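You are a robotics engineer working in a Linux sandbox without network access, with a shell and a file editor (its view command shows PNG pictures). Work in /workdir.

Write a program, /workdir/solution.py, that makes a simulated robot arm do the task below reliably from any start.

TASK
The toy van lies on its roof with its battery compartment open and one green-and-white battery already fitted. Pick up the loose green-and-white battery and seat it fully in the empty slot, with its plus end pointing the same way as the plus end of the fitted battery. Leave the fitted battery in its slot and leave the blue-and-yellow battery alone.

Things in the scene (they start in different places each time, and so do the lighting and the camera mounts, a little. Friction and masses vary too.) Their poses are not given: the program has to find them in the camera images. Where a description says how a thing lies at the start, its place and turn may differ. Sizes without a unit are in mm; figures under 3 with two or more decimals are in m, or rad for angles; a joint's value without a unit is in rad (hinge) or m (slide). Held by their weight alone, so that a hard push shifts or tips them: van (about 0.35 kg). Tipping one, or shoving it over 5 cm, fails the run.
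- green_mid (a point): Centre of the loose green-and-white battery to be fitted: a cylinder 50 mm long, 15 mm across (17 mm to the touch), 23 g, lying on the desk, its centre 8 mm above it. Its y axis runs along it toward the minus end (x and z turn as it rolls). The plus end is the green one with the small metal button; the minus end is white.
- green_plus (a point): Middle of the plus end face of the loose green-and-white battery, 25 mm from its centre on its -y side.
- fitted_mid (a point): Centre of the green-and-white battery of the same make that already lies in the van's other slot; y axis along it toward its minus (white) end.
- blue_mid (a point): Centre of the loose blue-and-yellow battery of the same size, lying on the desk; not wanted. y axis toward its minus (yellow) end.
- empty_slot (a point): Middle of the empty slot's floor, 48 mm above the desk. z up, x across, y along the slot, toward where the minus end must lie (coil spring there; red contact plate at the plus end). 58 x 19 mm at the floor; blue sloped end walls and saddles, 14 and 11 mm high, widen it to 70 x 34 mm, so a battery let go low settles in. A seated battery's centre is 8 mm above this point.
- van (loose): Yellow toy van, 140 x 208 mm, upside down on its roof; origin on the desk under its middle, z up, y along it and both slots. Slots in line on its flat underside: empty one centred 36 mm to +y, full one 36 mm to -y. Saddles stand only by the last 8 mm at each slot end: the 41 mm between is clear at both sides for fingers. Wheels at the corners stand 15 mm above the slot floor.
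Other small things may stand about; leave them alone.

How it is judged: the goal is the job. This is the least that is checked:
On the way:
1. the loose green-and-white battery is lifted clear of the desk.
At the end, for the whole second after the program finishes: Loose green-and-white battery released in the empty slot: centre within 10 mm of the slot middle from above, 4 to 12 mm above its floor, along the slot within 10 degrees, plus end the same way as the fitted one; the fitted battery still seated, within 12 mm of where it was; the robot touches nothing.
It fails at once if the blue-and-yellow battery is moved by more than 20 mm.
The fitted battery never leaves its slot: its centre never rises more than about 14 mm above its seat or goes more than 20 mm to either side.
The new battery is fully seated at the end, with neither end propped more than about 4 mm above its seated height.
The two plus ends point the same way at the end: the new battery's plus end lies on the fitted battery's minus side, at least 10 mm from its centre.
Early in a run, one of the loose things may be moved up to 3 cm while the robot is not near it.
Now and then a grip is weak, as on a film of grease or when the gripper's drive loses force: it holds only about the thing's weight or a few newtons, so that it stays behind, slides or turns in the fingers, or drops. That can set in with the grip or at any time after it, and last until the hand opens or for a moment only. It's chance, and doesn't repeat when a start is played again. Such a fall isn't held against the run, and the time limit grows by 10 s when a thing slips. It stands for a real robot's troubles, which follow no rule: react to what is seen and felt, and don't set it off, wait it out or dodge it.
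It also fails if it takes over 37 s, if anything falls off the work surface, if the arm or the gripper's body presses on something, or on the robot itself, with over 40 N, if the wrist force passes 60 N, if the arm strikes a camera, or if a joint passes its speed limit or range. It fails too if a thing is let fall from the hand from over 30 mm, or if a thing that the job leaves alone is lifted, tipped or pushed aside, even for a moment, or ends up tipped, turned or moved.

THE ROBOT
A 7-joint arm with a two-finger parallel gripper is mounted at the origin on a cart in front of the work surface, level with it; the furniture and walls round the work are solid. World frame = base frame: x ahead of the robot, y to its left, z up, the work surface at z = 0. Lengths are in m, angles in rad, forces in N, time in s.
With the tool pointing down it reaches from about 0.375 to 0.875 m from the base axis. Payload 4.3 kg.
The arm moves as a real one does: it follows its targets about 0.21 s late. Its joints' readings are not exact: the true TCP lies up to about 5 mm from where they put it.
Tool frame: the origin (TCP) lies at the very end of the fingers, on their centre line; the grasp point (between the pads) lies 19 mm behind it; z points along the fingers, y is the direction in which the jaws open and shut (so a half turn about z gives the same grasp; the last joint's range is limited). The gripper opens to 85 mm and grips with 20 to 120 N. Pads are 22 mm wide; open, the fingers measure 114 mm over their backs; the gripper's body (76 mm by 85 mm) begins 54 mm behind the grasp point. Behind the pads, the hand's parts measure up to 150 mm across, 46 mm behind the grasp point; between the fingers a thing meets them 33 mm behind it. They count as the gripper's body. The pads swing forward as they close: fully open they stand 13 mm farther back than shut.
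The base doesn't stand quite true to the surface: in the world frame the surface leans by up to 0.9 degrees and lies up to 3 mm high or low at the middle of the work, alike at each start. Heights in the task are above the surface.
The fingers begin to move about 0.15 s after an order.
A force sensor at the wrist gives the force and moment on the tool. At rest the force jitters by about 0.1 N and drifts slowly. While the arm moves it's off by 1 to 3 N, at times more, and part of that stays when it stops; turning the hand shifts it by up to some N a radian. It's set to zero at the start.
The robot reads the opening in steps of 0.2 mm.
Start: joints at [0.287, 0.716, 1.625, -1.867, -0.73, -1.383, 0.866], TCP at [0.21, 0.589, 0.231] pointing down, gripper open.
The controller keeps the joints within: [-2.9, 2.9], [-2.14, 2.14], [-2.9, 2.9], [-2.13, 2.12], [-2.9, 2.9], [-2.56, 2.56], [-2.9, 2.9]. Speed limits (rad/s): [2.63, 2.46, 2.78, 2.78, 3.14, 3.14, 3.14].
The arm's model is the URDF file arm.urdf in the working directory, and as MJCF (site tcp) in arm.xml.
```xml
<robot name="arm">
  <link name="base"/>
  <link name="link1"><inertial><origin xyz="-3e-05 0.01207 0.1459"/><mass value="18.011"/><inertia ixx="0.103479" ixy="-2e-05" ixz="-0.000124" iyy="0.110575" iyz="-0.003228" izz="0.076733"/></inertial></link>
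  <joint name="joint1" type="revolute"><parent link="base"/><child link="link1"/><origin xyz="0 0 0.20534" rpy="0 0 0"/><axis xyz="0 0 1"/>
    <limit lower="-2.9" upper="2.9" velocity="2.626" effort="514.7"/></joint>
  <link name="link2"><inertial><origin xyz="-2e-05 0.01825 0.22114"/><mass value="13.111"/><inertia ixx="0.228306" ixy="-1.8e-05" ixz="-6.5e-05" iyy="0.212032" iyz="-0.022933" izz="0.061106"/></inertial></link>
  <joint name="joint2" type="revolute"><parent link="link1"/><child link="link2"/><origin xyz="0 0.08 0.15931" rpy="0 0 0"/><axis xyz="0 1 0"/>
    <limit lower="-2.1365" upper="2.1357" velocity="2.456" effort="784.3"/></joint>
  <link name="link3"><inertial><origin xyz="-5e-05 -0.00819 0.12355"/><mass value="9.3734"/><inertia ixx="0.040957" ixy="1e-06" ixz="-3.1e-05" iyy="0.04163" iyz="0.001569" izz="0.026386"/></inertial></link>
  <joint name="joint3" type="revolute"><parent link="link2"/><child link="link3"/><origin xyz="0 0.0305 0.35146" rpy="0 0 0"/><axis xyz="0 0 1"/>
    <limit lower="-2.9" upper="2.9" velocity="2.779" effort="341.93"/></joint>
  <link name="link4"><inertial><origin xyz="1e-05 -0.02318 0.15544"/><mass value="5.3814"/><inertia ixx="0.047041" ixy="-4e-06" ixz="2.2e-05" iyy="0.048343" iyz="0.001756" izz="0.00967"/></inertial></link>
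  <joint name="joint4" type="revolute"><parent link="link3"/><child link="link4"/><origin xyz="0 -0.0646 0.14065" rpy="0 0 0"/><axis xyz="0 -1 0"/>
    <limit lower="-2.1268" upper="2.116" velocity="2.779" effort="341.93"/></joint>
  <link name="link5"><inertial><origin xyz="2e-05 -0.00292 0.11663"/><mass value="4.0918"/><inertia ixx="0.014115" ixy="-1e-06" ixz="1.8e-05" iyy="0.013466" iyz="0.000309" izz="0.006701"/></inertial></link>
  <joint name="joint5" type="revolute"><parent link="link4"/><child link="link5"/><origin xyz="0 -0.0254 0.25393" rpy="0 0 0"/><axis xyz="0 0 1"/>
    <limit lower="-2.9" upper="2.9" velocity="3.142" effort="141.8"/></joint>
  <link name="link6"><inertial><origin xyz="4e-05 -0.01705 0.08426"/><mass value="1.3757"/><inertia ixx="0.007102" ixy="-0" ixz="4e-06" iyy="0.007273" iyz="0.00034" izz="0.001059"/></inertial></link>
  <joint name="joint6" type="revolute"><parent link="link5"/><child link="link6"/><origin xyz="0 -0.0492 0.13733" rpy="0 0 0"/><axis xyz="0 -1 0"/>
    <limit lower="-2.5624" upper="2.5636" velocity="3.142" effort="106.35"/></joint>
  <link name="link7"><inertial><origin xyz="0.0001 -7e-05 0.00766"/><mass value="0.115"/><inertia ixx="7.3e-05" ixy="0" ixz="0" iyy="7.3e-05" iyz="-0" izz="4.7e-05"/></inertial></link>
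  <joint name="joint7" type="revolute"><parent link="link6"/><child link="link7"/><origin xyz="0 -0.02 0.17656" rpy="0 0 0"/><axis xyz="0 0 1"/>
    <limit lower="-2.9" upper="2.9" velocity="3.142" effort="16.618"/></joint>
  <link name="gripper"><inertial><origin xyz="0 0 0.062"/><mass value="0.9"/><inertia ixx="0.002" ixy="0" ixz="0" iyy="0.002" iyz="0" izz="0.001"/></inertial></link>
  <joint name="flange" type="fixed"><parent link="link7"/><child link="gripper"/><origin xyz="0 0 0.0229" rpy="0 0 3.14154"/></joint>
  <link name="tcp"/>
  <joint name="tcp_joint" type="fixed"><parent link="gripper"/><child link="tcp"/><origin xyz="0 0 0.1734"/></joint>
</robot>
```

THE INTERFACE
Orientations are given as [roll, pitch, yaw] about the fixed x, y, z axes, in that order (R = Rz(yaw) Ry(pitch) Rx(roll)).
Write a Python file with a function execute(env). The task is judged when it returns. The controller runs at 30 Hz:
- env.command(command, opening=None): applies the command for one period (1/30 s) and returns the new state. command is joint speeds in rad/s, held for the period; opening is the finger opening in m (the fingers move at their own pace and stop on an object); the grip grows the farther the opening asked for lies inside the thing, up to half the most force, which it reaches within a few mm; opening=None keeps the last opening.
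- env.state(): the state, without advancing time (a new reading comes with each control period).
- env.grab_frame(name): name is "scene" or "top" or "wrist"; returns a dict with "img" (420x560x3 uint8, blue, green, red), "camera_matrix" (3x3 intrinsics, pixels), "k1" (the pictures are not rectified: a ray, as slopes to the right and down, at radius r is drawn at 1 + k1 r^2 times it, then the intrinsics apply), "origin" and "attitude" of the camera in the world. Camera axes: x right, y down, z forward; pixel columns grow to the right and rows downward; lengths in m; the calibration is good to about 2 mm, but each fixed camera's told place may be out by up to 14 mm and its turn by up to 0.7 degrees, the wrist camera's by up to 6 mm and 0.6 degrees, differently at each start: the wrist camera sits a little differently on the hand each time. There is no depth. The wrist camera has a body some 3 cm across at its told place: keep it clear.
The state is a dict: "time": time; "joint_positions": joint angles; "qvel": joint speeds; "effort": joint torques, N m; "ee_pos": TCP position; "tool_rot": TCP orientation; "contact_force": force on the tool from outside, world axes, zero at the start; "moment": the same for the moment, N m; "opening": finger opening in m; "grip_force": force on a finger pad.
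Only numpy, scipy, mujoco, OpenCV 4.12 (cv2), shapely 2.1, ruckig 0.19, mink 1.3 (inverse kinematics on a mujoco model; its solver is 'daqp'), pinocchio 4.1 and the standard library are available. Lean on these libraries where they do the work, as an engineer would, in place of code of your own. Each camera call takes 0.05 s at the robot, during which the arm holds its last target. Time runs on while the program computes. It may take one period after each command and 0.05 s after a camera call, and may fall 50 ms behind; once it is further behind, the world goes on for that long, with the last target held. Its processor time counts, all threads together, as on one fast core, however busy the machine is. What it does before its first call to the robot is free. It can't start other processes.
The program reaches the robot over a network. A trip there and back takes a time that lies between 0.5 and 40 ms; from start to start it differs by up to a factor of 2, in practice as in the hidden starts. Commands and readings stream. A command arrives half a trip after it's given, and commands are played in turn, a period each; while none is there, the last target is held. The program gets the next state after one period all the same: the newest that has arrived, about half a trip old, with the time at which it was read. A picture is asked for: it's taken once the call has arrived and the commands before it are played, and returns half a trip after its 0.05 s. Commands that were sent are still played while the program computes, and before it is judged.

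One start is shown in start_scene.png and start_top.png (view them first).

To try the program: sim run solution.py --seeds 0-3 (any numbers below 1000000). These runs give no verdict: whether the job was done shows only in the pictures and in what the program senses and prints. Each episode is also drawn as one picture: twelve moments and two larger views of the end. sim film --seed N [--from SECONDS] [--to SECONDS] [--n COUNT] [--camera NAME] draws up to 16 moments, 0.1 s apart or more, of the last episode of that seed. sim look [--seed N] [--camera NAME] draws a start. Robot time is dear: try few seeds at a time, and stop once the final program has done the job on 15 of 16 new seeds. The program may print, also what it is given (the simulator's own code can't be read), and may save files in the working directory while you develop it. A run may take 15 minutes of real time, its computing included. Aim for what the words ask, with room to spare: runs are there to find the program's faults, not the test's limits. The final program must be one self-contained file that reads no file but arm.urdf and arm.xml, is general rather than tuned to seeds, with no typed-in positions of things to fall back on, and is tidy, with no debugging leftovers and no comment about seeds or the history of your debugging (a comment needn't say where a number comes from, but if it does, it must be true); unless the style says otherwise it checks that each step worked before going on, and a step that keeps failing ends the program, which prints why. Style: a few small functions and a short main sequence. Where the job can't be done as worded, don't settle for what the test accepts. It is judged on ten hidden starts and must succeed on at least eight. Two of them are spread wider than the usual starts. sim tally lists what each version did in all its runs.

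View /workdir/start_scene.png

View /workdir/start_top.png

```bash
cd /workdir; ls -la; cat arm.xml; sim --help; nproc
```

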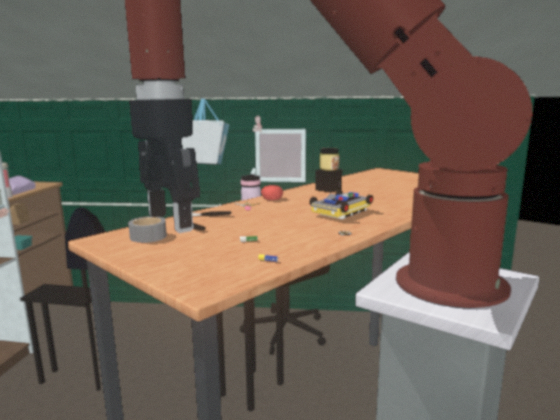

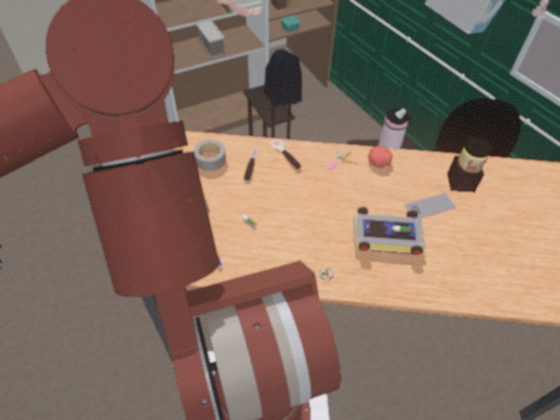

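```text
total 708
drwxr-xr-x  3 agent agent   4096 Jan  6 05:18 .
drwxr-xr-x 23 root  root    4096 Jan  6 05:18 ..
-rw-r--r--  1 agent agent   3497 Jan  1  1970 arm.urdf
-rw-r--r--  1 agent agent   2430 Jan  1  1970 arm.xml
drwxr-xr-x  2 agent agent   4096 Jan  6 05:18 pics
-rw-r--r--  1 agent agent 339538 Jan  1  1970 start_scene.png
-rw-r--r--  1 agent agent 362400 Jan  1  1970 start_top.png
<mujoco model="arm">
  <compiler angle="radian" eulerseq="XYZ"/>
  <worldbody>
    <body name="link1" pos="0 0 0.20534" euler="0 0 0">
      <joint name="joint1" axis="0 0 1" range="-2.9 2.9" armature="33.3"/>
      <inertial pos="-3e-05 0.01207 0.1459" mass="18.011" fullinertia="0.103479 0.110575 0.076733 -2e-05 -0.000124 -0.003228"/>
      <body name="link2" pos="0 0.08 0.15931" euler="0 0 0">
        <joint name="joint2" axis="0 1 0" range="-2.1365 2.1357" armature="64.1"/>
        <inertial pos="-2e-05 0.01825 0.22114" mass="13.111" fullinertia="0.228306 0.212032 0.061106 -1.8e-05 -6.5e-05 -0.022933"/>
        <body name="link3" pos="0 0.0305 0.35146" euler="0 0 0">
          <joint name="joint3" axis="0 0 1" range="-2.9 2.9" armature="18.8"/>
          <inertial pos="-5e-05 -0.00819 0.12355" mass="9.3734" fullinertia="0.040957 0.04163 0.026386 1e-06 -3.1e-05 0.001569"/>
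          <body name="link4" pos="0 -0.0646 0.14065" euler="0 0 0">
            <joint name="joint4" axis="0 -1 0" range="-2.1268 2.116" armature="18.7"/>
            <inertial pos="1e-05 -0.02318 0.15544" mass="5.3814" fullinertia="0.047041 0.048343 0.00967 -4e-06 2.2e-05 0.001756"/>
            <body name="link5" pos="0 -0.0254 0.25393" euler="0 0 0">
              <joint name="joint5" axis="0 0 1" range="-2.9 2.9" armature="3.79"/>
              <inertial pos="2e-05 -0.00292 0.11663" mass="4.0918" fullinertia="0.014115 0.013466 0.006701 -1e-06 1.8e-05 0.000309"/>
              <body name="link6" pos="0 -0.0492 0.13733" euler="0 0 0">
                <joint name="joint6" axis="0 -1 0" range="-2.5624 2.5636" armature="2.15"/>
                <inertial pos="4e-05 -0.01705 0.08426" mass="1.3757" fullinertia="0.007102 0.007273 0.001059 -0 4e-06 0.00034"/>
                <body name="link7" pos="0 -0.02 0.17656" euler="0 0 0">
                  <joint name="joint7" axis="0 0 1" range="-2.9 2.9" armature="0.109"/>
                  <inertial pos="0.0001 -7e-05 0.00766" mass="0.115" fullinertia="7.3e-05 7.3e-05 4.7e-05 0 0 -0"/>
                  <body name="gripper" pos="0 0 0.0229" euler="0 0 3.14154">
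                    <inertial pos="0 0 0.062" mass="0.9" diaginertia="0.002 0.002 0.001"/>
                    <site name="tcp" pos="0 0 0.1734"/>
                  </body>
                </body>
              </body>
            </body>
          </body>
        </body>
      </body>
    </body>
  </worldbody>
</mujoco>usage: sim [-h] {run,look,film,tally} ...

positional arguments:
  {run,look,film,tally}

options:
  -h, --help            show this help message and exit
4
```

```bash
cd /workdir; for c in run look film tally; do sim $c --help; done; sim look --seed 0 --camera wrist; for s in 1 2 3 4 5 6; do sim look --seed $s --camera top; done; ls pics
```

```text
usage: sim run [-h] [--seeds SEEDS] [--film] program

positional arguments:
  program

options:
  -h, --help     show this help message and exit
  --seeds SEEDS
  --film
usage: sim look [-h] [--seed SEED] [--camera CAMERA]

options:
  -h, --help       show this help message and exit
  --seed SEED
  --camera CAMERA
usage: sim film [-h] [--seed SEED] [--from START] [--to STOP] [--n N]
                [--camera CAMERA]

options:
  -h, --help       show this help message and exit
  --seed SEED
  --from START
  --to STOP
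  --n N
  --camera CAMERA
usage: sim tally [-h] [program]

positional arguments:
  program

options:
  -h, --help  show this help message and exit
picture: /workdir/pics/look_1.png
picture: /workdir/pics/look_2.png
picture: /workdir/pics/look_3.png
picture: /workdir/pics/look_4.png
picture: /workdir/pics/look_5.png
picture: /workdir/pics/look_6.png
picture: /workdir/pics/look_7.png
look_1.png
look_2.png
look_3.png
look_4.png
look_5.png
look_6.png
look_7.png
```

```bash
cd /workdir; python3 -c "
import cv2,numpy as np
I=[cv2.imread(f'pics/look_{i}.png') for i in range(2,8)]
print(I[0].shape)
cv2.imwrite('m.png',np.vstack([np.hstack(I[:3]),np.hstack(I[3:])]))"
```

View /workdir/m.png

View /workdir/pics/look_1.png

```text
(420, 560, 3)
```

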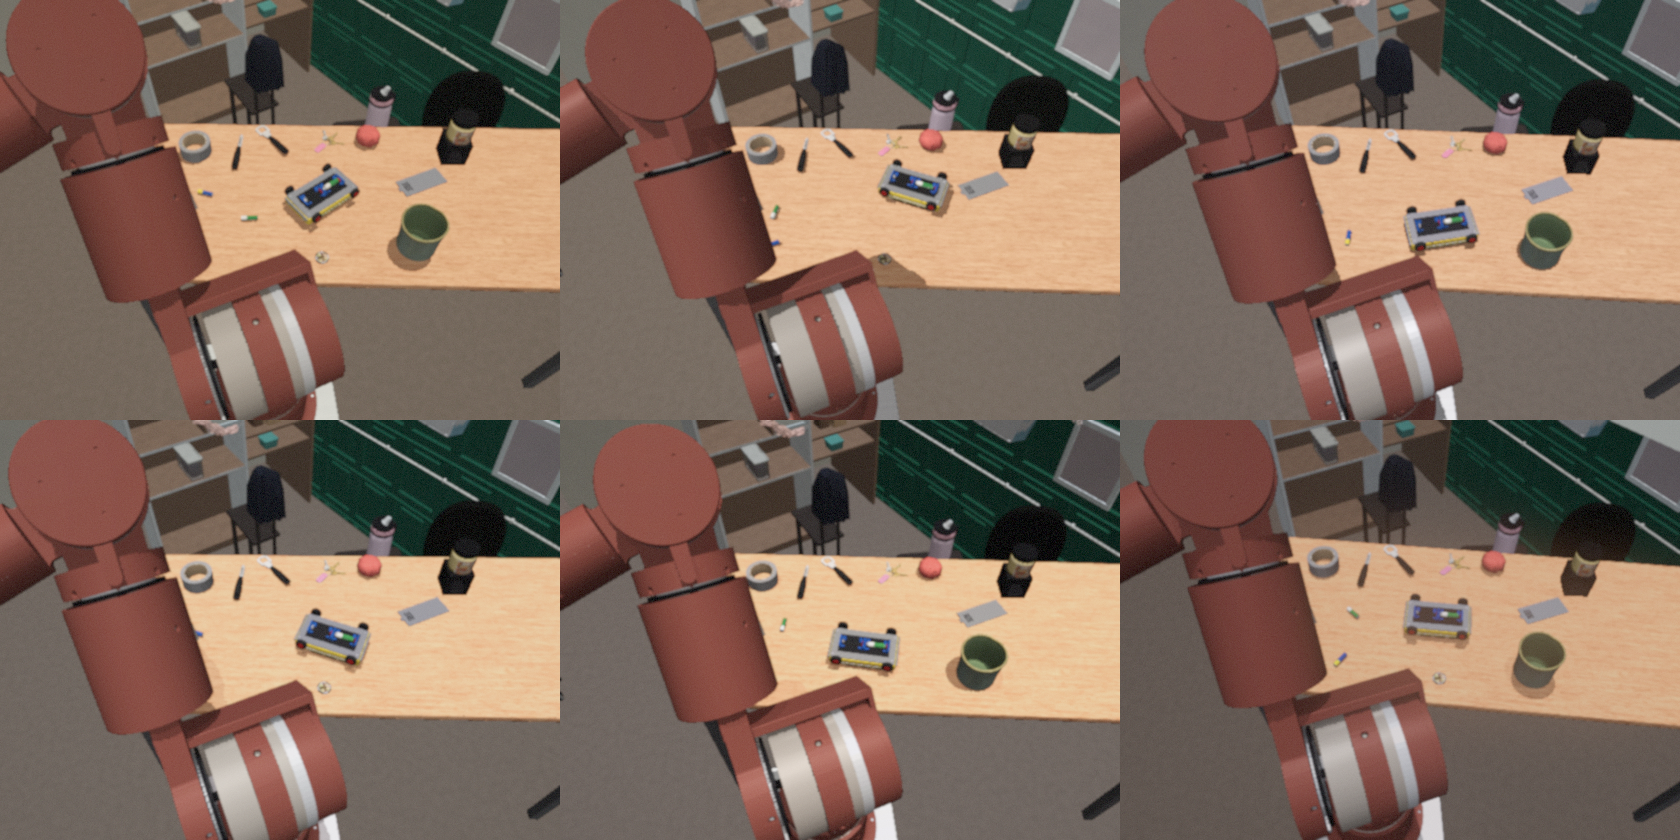

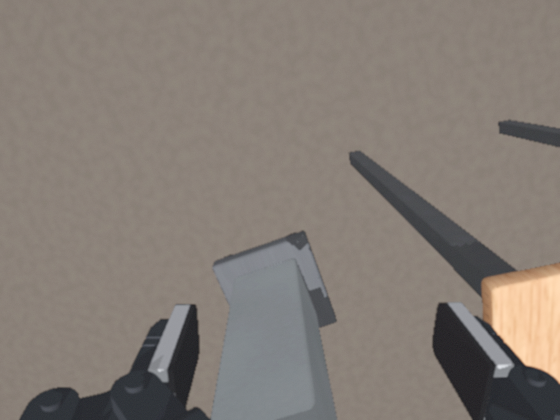

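```bash
cd /workdir; mkdir -p d; cat > p0.py <<'E'
import numpy as np, pickle
def execute(env):
    s=env.state(); print(s)
    F={}
    for n in ['scene','top','wrist']:
        f=env.grab_frame(n); F[n]=f
        print(n,{k:v for k,v in f.items() if k!='img'})
    pickle.dump((s,F),open('d/p0.pkl','wb'))
E
sim run p0.py --seeds 1; ls d
```

```text
seed 1: ran (1.45 s)
  peaks (forces smoothed over 0.04 s; joint_speed as a share of its limit): {'wrist_N': 0.02, 'joint_speed': 0.0}
  printed:
    {'time': 0.0, 'joint_positions': array([ 0.28660899,  0.71621651,  1.62431632, -1.86708684, -0.72985955,
           -1.38329785,  0.86589824]), 'qvel': array([-1.54369539e-03, -8.40060524e-05,  1.66298083e-03,  1.25310389e-03,
            9.66606007e-04,  1.69421557e-03,  4.81885269e-04]), 'effort': array([-8.55062597e-01, -8.71010889e+01,  2.62710903e+01,  2.39606909e+01,
           -1.66473548e+00,  1.16137345e-02,  2.30101477e-02]), 'ee_pos': array([0.21002471, 0.58842491, 0.23090546]), 'tool_rot': array([-3.14130470e+00,  7.19276132e-04,  1.22802478e+00]), 'contact_force': array([0., 0., 0.]), 'moment': array([ 0.00295481, -0.00676048,  0.00200016]), 'grip_force': 0.0, 'opening': 0.085463}
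    scene {'camera_matrix': array([[461.12314791,   0.        , 276.62679208],
           [  0.        , 461.12314791, 212.19761489],
           [  0.        ,   0.        ,   1.        ]]), 'k1': 0.006879733337454084, 'origin': array([-0.23353158,  0.95951412,  0.40338268]), 'attitude': array([-1.83998793e+00, -2.12577024e-03, -2.48486896e+00])}
    top {'camera_matrix': array([[451.03099674,   0.        , 278.87905842],
           [  0.        , 451.03099674, 205.80846067],
           [  0.        ,   0.        ,   1.        ]]), 'k1': -0.011966273488543804, 'origin': array([-0.27038132, -0.00579988,  1.09423303]), 'attitude': array([-2.50167041,  0.01661839, -1.679843  ])}
    wrist {'camera_matrix': array([[411.09425202,   0.        , 273.76227833],
           [  0.        , 411.09425202, 214.85529082],
           [  0.        ,   0.        ,   1.        ]]), 'k1': -0.05338630225470001, 'origin': array([0.22503665, 0.66804976, 0.37292487]), 'attitude': array([ 2.82241183e+00, -1.24731872e-03, -3.42389719e-01])}
1 run
p0.pkl
```

```bash
cd /workdir; cat > t.py <<'E'
import pickle,numpy as np,mujoco
from scipy.spatial.transform import Rotation as Rot
s,F=pickle.load(open('d/p0.pkl','rb'))
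f=F['top'];R=Rot.from_euler('xyz',f['attitude']).as_matrix();K=f['camera_matrix']
for n,u,v,z in [('van',322,193,.05),('g',249,218,0),('b',205,193,0),('tape',195,146,0.02),('cup',423,222,.1),('apple',368,135,.03),('blender',455,155,0),('near',300,287,0),('far',300,126,0),('ring',321,257,0),('van5',305,228,.05),('van2',354,186,.05),('b6',220,240,0),('knife',237,165,0)]:
    d=R@np.linalg.solve(K,[u,v,1]);print(n,(f['origin']+d*(z-f['origin'][2])/d[2]).round(3))
T=Rot.from_euler('xyz',s['tool_rot']).as_matrix();w=F['wrist']
print(T.T@(w['origin']-s['ee_pos']),T.T@Rot.from_euler('xyz',w['attitude']).as_matrix())
m=mujoco.MjModel.from_xml_path('arm.xml');d=mujoco.MjData(m)
for q in [s['joint_positions'],[0,.3,0,-1.7,0,-1.14,0],[0,.3,0,-1.7,0,1.14,0]]:
    d.qpos[:]=q;mujoco.mj_kinematics(m,d);print(d.site_xpos,d.site_xmat.round(2),d.xpos[4])
E
python3 t.py
```

```text
van [ 0.536 -0.204  0.05 ]
g [0.507 0.017 0.   ]
b [0.618 0.146 0.   ]
tape [0.805 0.174 0.02 ]
cup [ 0.367 -0.445  0.1  ]
apple [ 0.774 -0.4    0.03 ]
blender [ 0.678 -0.671  0.   ]
near [ 0.266 -0.103  0.   ]
far [ 0.877 -0.187  0.   ]
ring [ 0.351 -0.173  0.   ]
van5 [ 0.419 -0.137  0.05 ]
van2 [ 0.55  -0.303  0.05 ]
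b6 [0.44  0.105 0.   ]
knife [0.722 0.041 0.   ]
[ 0.07993614 -0.01266408 -0.1420733 ] [[ 3.80929728e-04 -9.49718321e-01 -3.13105357e-01]
 [ 9.99998749e-01 -1.19010747e-04  1.57760296e-03]
 [-1.53554134e-03 -3.13105566e-01  9.49717088e-01]]
[[0.21002471 0.58842491 0.23090546]] [[ 0.34  0.94 -0.    0.94 -0.34 -0.   -0.   -0.   -1.  ]] [0.32436574 0.21440012 0.6934947 ]
[[ 0.501794  -0.0487     0.2990995]] [[ 1.  0.  0.  0. -1. -0.  0.  0. -1.]] [0.14542845 0.0459     0.83478064]
[[ 0.78376934 -0.0487      0.91522686]] [[-0.65 -0.    0.76  0.   -1.    0.    0.76  0.    0.65]] [0.14542845 0.0459     0.83478064]
```

```bash
cd /workdir; cat > lib0.py <<'E'
import numpy as np, pickle, mujoco, mink, cv2
from ruckig import Ruckig, InputParameter, Trajectory
from scipy.spatial.transform import Rotation
DT=1/30
POSTURE=np.array([0,.3,0,-1.7,0,-1.14,0])
def down(yaw): return Rotation.from_euler('xyz',[np.pi,0,yaw]).as_matrix()
class Arm:
    def __init__(s,env):
        s.env=env
        s.model=mujoco.MjModel.from_xml_path('arm.xml')
        s.cfg=mink.Configuration(s.model)
        s.task=mink.FrameTask('tcp','site',1.0,1.0)
        s.post=mink.PostureTask(s.model,[0,0,1,0,0,0,0]); s.post.set_target(POSTURE)
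        s.state=env.state(); s.q=s.state['joint_positions'].copy(); s.log=[]
    def ik(s,pos,yaw,seed=None):
        if seed is None:
            seed=POSTURE.copy(); seed[0]=np.arctan2(pos[1],pos[0]); seed[6]=seed[0]-yaw
        s.cfg.update(seed)
        s.task.set_target(mink.SE3.from_rotation_and_translation(mink.SO3.from_matrix(down(yaw)),np.array(pos,float)))
        for _ in range(30):
            v=mink.solve_ik(s.cfg,[s.task,s.post],1.0,'daqp',damping=1e-6)
            s.cfg.integrate_inplace(v,1.0)
            if abs(v).max()<1e-4: break
        return s.cfg.q.copy()
    def step(s,q,op=None):
        s.state=s.env.command((q-s.q)/DT,op); s.q=q; s.log.append((q,s.state))
    def wait(s,t,op=None):
        for _ in range(round(t/DT)): s.step(s.q,op)
    def move(s,q,op=None):
        i=InputParameter(7); i.current_position=s.q; i.target_position=q
        i.max_velocity=[1.6]*4+[2.2]*3; i.max_acceleration=[4]*4+[7]*3; i.max_jerk=[25]*4+[40]*3
        t=Trajectory(7); Ruckig(7).calculate(i,t)
        for k in range(1,int(t.duration/DT)+2): s.step(np.array(t.at_time(min(k*DT,t.duration))[0]),op)
E
cat lib0.py > p1.py; cat >> p1.py <<'E'
def execute(env):
    a=Arm(env); V=[]
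    def look(p,yaw,op=None):
        a.move(a.ik(p,yaw),op); a.wait(.5); V.append((a.state,env.grab_frame('wrist'))); print(a.state['time'],a.state['ee_pos']-p,a.state['contact_force'],a.state['opening'])
    look([.6,-.05,.42],0)
    V.append((a.state,env.grab_frame('top')));V.append((a.state,env.grab_frame('scene')))
    look([.536,-.204,.2],0)
    look([.536,-.204,.12],-1.0)
    look([.536,-.204,.12],2.1)
    look([.507,.017,.12],1.57,0.04)
    look([.507,.017,.08],0,0.017)
    look([.507,.017,.08],-1.57,0.0)
    look([.42,.017,.02],0,0.04)
    p=np.array([.42,.017,.02]); f0=a.state['contact_force'][2]
    for k in range(100):
        p[2]-=.012*DT; a.step(a.ik(p,0,a.q))
        if a.state['contact_force'][2]-f0>5: break
    a.wait(.4); 
    for q,s in a.log[-25:]: print(round(s['time'],3),s['ee_pos'].round(4),s['contact_force'].round(1))
    print(p)
    look([.42,.017,.05],0,0.04)
    pickle.dump((V,a.log),open('d/p1.pkl','wb'))
E
sim run p1.py --seeds 1; python3 -c "
import cv2,numpy as np,pickle
V,L=pickle.load(open('d/p1.pkl','rb'))
I=[f['img'] for s,f in V]
cv2.imwrite('m.png',np.vstack([np.hstack(I[i:i+3]) for i in (0,3,6)]))"
```

View /workdir/m.png

```text
seed 1: stopped at 16.34 s: the force at the wrist passed 60 N (16.34 s)
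  peaks (forces smoothed over 0.04 s; joint_speed as a share of its limit): {'wrist_N': 66.61, 'joint_speed': 0.7}
  printed:
    2.1 [-0.0002338   0.00220582 -0.00075162] [-3.07459902  0.11422481 -0.01670149] 0.085463
    3.6167 [ 0.0009895  -0.00044408  0.00120208] [-2.78351965  0.2521495  -0.43931544] 0.085463
    5.1333 [ 0.00060475 -0.00033323  0.00111977] [-4.11988268  2.59955444  0.29307151] 0.085463
    7.5833 [ 0.00035102 -0.00025266  0.00047366] [0.89629814 2.22791733 0.22733055] 0.085463
    9.0667 [ 3.57178592e-04 -3.43707329e-05 -6.40770783e-04] [ 0.63407594  0.97245755 -0.07958896] 0.039991
    10.85 [0.00097147 0.00058582 0.00092358] [-2.96927533  0.33518407  0.1133626 ] 0.017052
    12.6417 [-1.21783117e-05  1.34187744e-04  2.68035403e-04] [-4.15674848  4.19978628  0.60183575] 0.0
    14.425 [0.01680275 0.00091323 0.00116195] [-3.1092311   0.09345641 -0.12149289] 0.039991
seed 1 drawn, picture: /workdir/pics/film_2_1.png
1 run
Traceback (most recent call last):
  File "<string>", line 3, in <module>
    V,L=pickle.load(open('d/p1.pkl','rb'))
                    ~~~~^^^^^^^^^^^^^^^^^
FileNotFoundError: [Errno 2] No such file or directory: 'd/p1.pkl'
```

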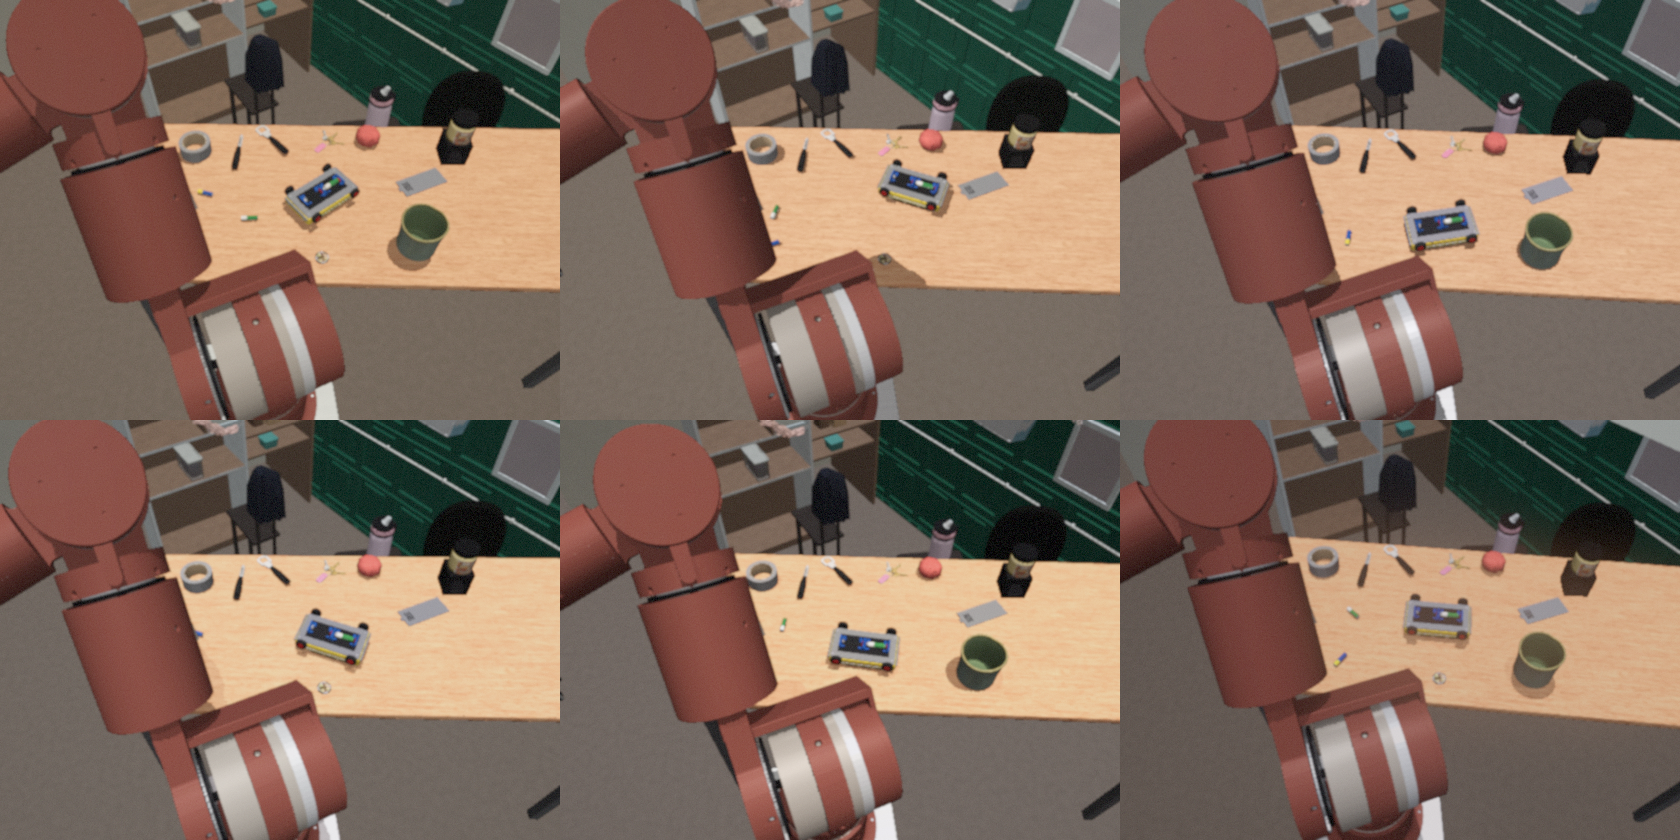

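```bash
cd /workdir; cat > t.py <<'E'
import numpy as np,mujoco
from scipy.optimize import minimize
m=mujoco.MjModel.from_xml_path('arm.xml');d=mujoco.MjData(m)
def fk(q):
    d.qpos[:]=q;mujoco.mj_kinematics(m,d);return d.site_xpos[0].copy(),d.site_xmat[0].reshape(3,3).copy()
for z in (0,.05,.15):
  for q3 in (-1.6,-1,-.5,0,.5,1,1.3,1.6,2):
    def Q(x): return np.r_[0,x[0],q3,-2.09,x[1],x[2],0]
    from scipy.optimize import least_squares
    r=least_squares(lambda x:np.r_[fk(Q(x))[0][2]-z,fk(Q(x))[1][:2,2]],[.6,-.4*q3,-.6])
    p,R=fk(Q(r.x));print(z,q3,r.x.round(2),np.hypot(*p[:2]).round(3),np.arctan2(p[1],p[0]).round(2),d.xpos[4].round(2),round(r.cost,6))
E
python3 t.py
```

View /workdir/pics/film_2_1.png

```text
0 -1.6 [ 1.87  1.82 -1.74] 0.319 -0.65 [0.49 0.11 0.28] 0.0
0 -1 [ 1.2   1.49 -0.91] 0.321 -0.67 [0.44 0.08 0.59] 0.0
0 -0.5 [ 0.84  0.95 -0.45] 0.36 -0.44 [0.35 0.05 0.72] 0.0
0 0 [ 0.7  -0.   -0.35] 0.454 -0.11 [0.32 0.05 0.74] 0.0
0 0.5 [ 0.7  -0.68 -0.52] 0.535 0.3 [0.34 0.05 0.72] 0.0
0 1 [ 0.83 -1.02 -0.82] 0.583 0.65 [0.4  0.08 0.66] 0.0
0 1.3 [ 1.01 -1.17 -1.09] 0.6 0.81 [0.45 0.09 0.57] 0.0
0 1.6 [ 1.28 -1.3  -1.45] 0.61 0.92 [0.49 0.11 0.44] 0.0
0 2 [ 1.74 -1.51 -2.03] 0.611 0.93 [0.48 0.14 0.22] 0.0
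0.05 -1.6 [ 1.71  1.68 -1.66] 0.314 -0.66 [0.5  0.11 0.36] 0.0
0.05 -1 [ 1.04  1.29 -0.86] 0.32 -0.7 [0.4  0.08 0.66] 0.0
0.05 -0.5 [ 0.71  0.7  -0.51] 0.369 -0.47 [0.3  0.05 0.76] 0.0
0.05 0 [ 0.59 -0.   -0.46] 0.451 -0.11 [0.27 0.05 0.77] 0.0
0.05 0.5 [ 0.59 -0.51 -0.58] 0.523 0.29 [0.3  0.05 0.76] 0.0
0.05 1 [ 0.71 -0.84 -0.82] 0.575 0.64 [0.36 0.08 0.7 ] 0.0
0.05 1.3 [ 0.86 -1.01 -1.05] 0.595 0.81 [0.41 0.09 0.64] 0.0
0.05 1.6 [ 1.12 -1.16 -1.38] 0.606 0.93 [0.47 0.11 0.52] 0.0
0.05 2 [ 1.58 -1.35 -1.94] 0.609 0.94 [0.49 0.14 0.3 ] 0.0
0.15 -1.6 [ 1.37  1.38 -1.49] 0.286 -0.74 [0.47 0.11 0.53] 0.0
0.15 -1 [ 0.7   0.84 -0.82] 0.307 -0.84 [0.28 0.08 0.78] 0.0
0.15 -0.5 [ 0.45  0.34 -0.68] 0.363 -0.53 [0.19 0.05 0.82] 0.0
0.15 0 [ 0.36 -0.   -0.69] 0.426 -0.11 [0.17 0.05 0.82] 0.0
0.15 0.5 [ 0.36 -0.25 -0.75] 0.487 0.29 [0.2  0.05 0.81] 0.0
0.15 1 [ 0.44 -0.49 -0.86] 0.54 0.65 [0.26 0.08 0.79] 0.0
0.15 1.3 [ 0.56 -0.66 -1.  ] 0.564 0.84 [0.31 0.09 0.75] 0.0
0.15 1.6 [ 0.77 -0.83 -1.23] 0.581 0.97 [0.39 0.11 0.67] 0.0
0.15 2 [ 1.22 -1.05 -1.74] 0.589 1.01 [0.48 0.14 0.48] 0.0
```

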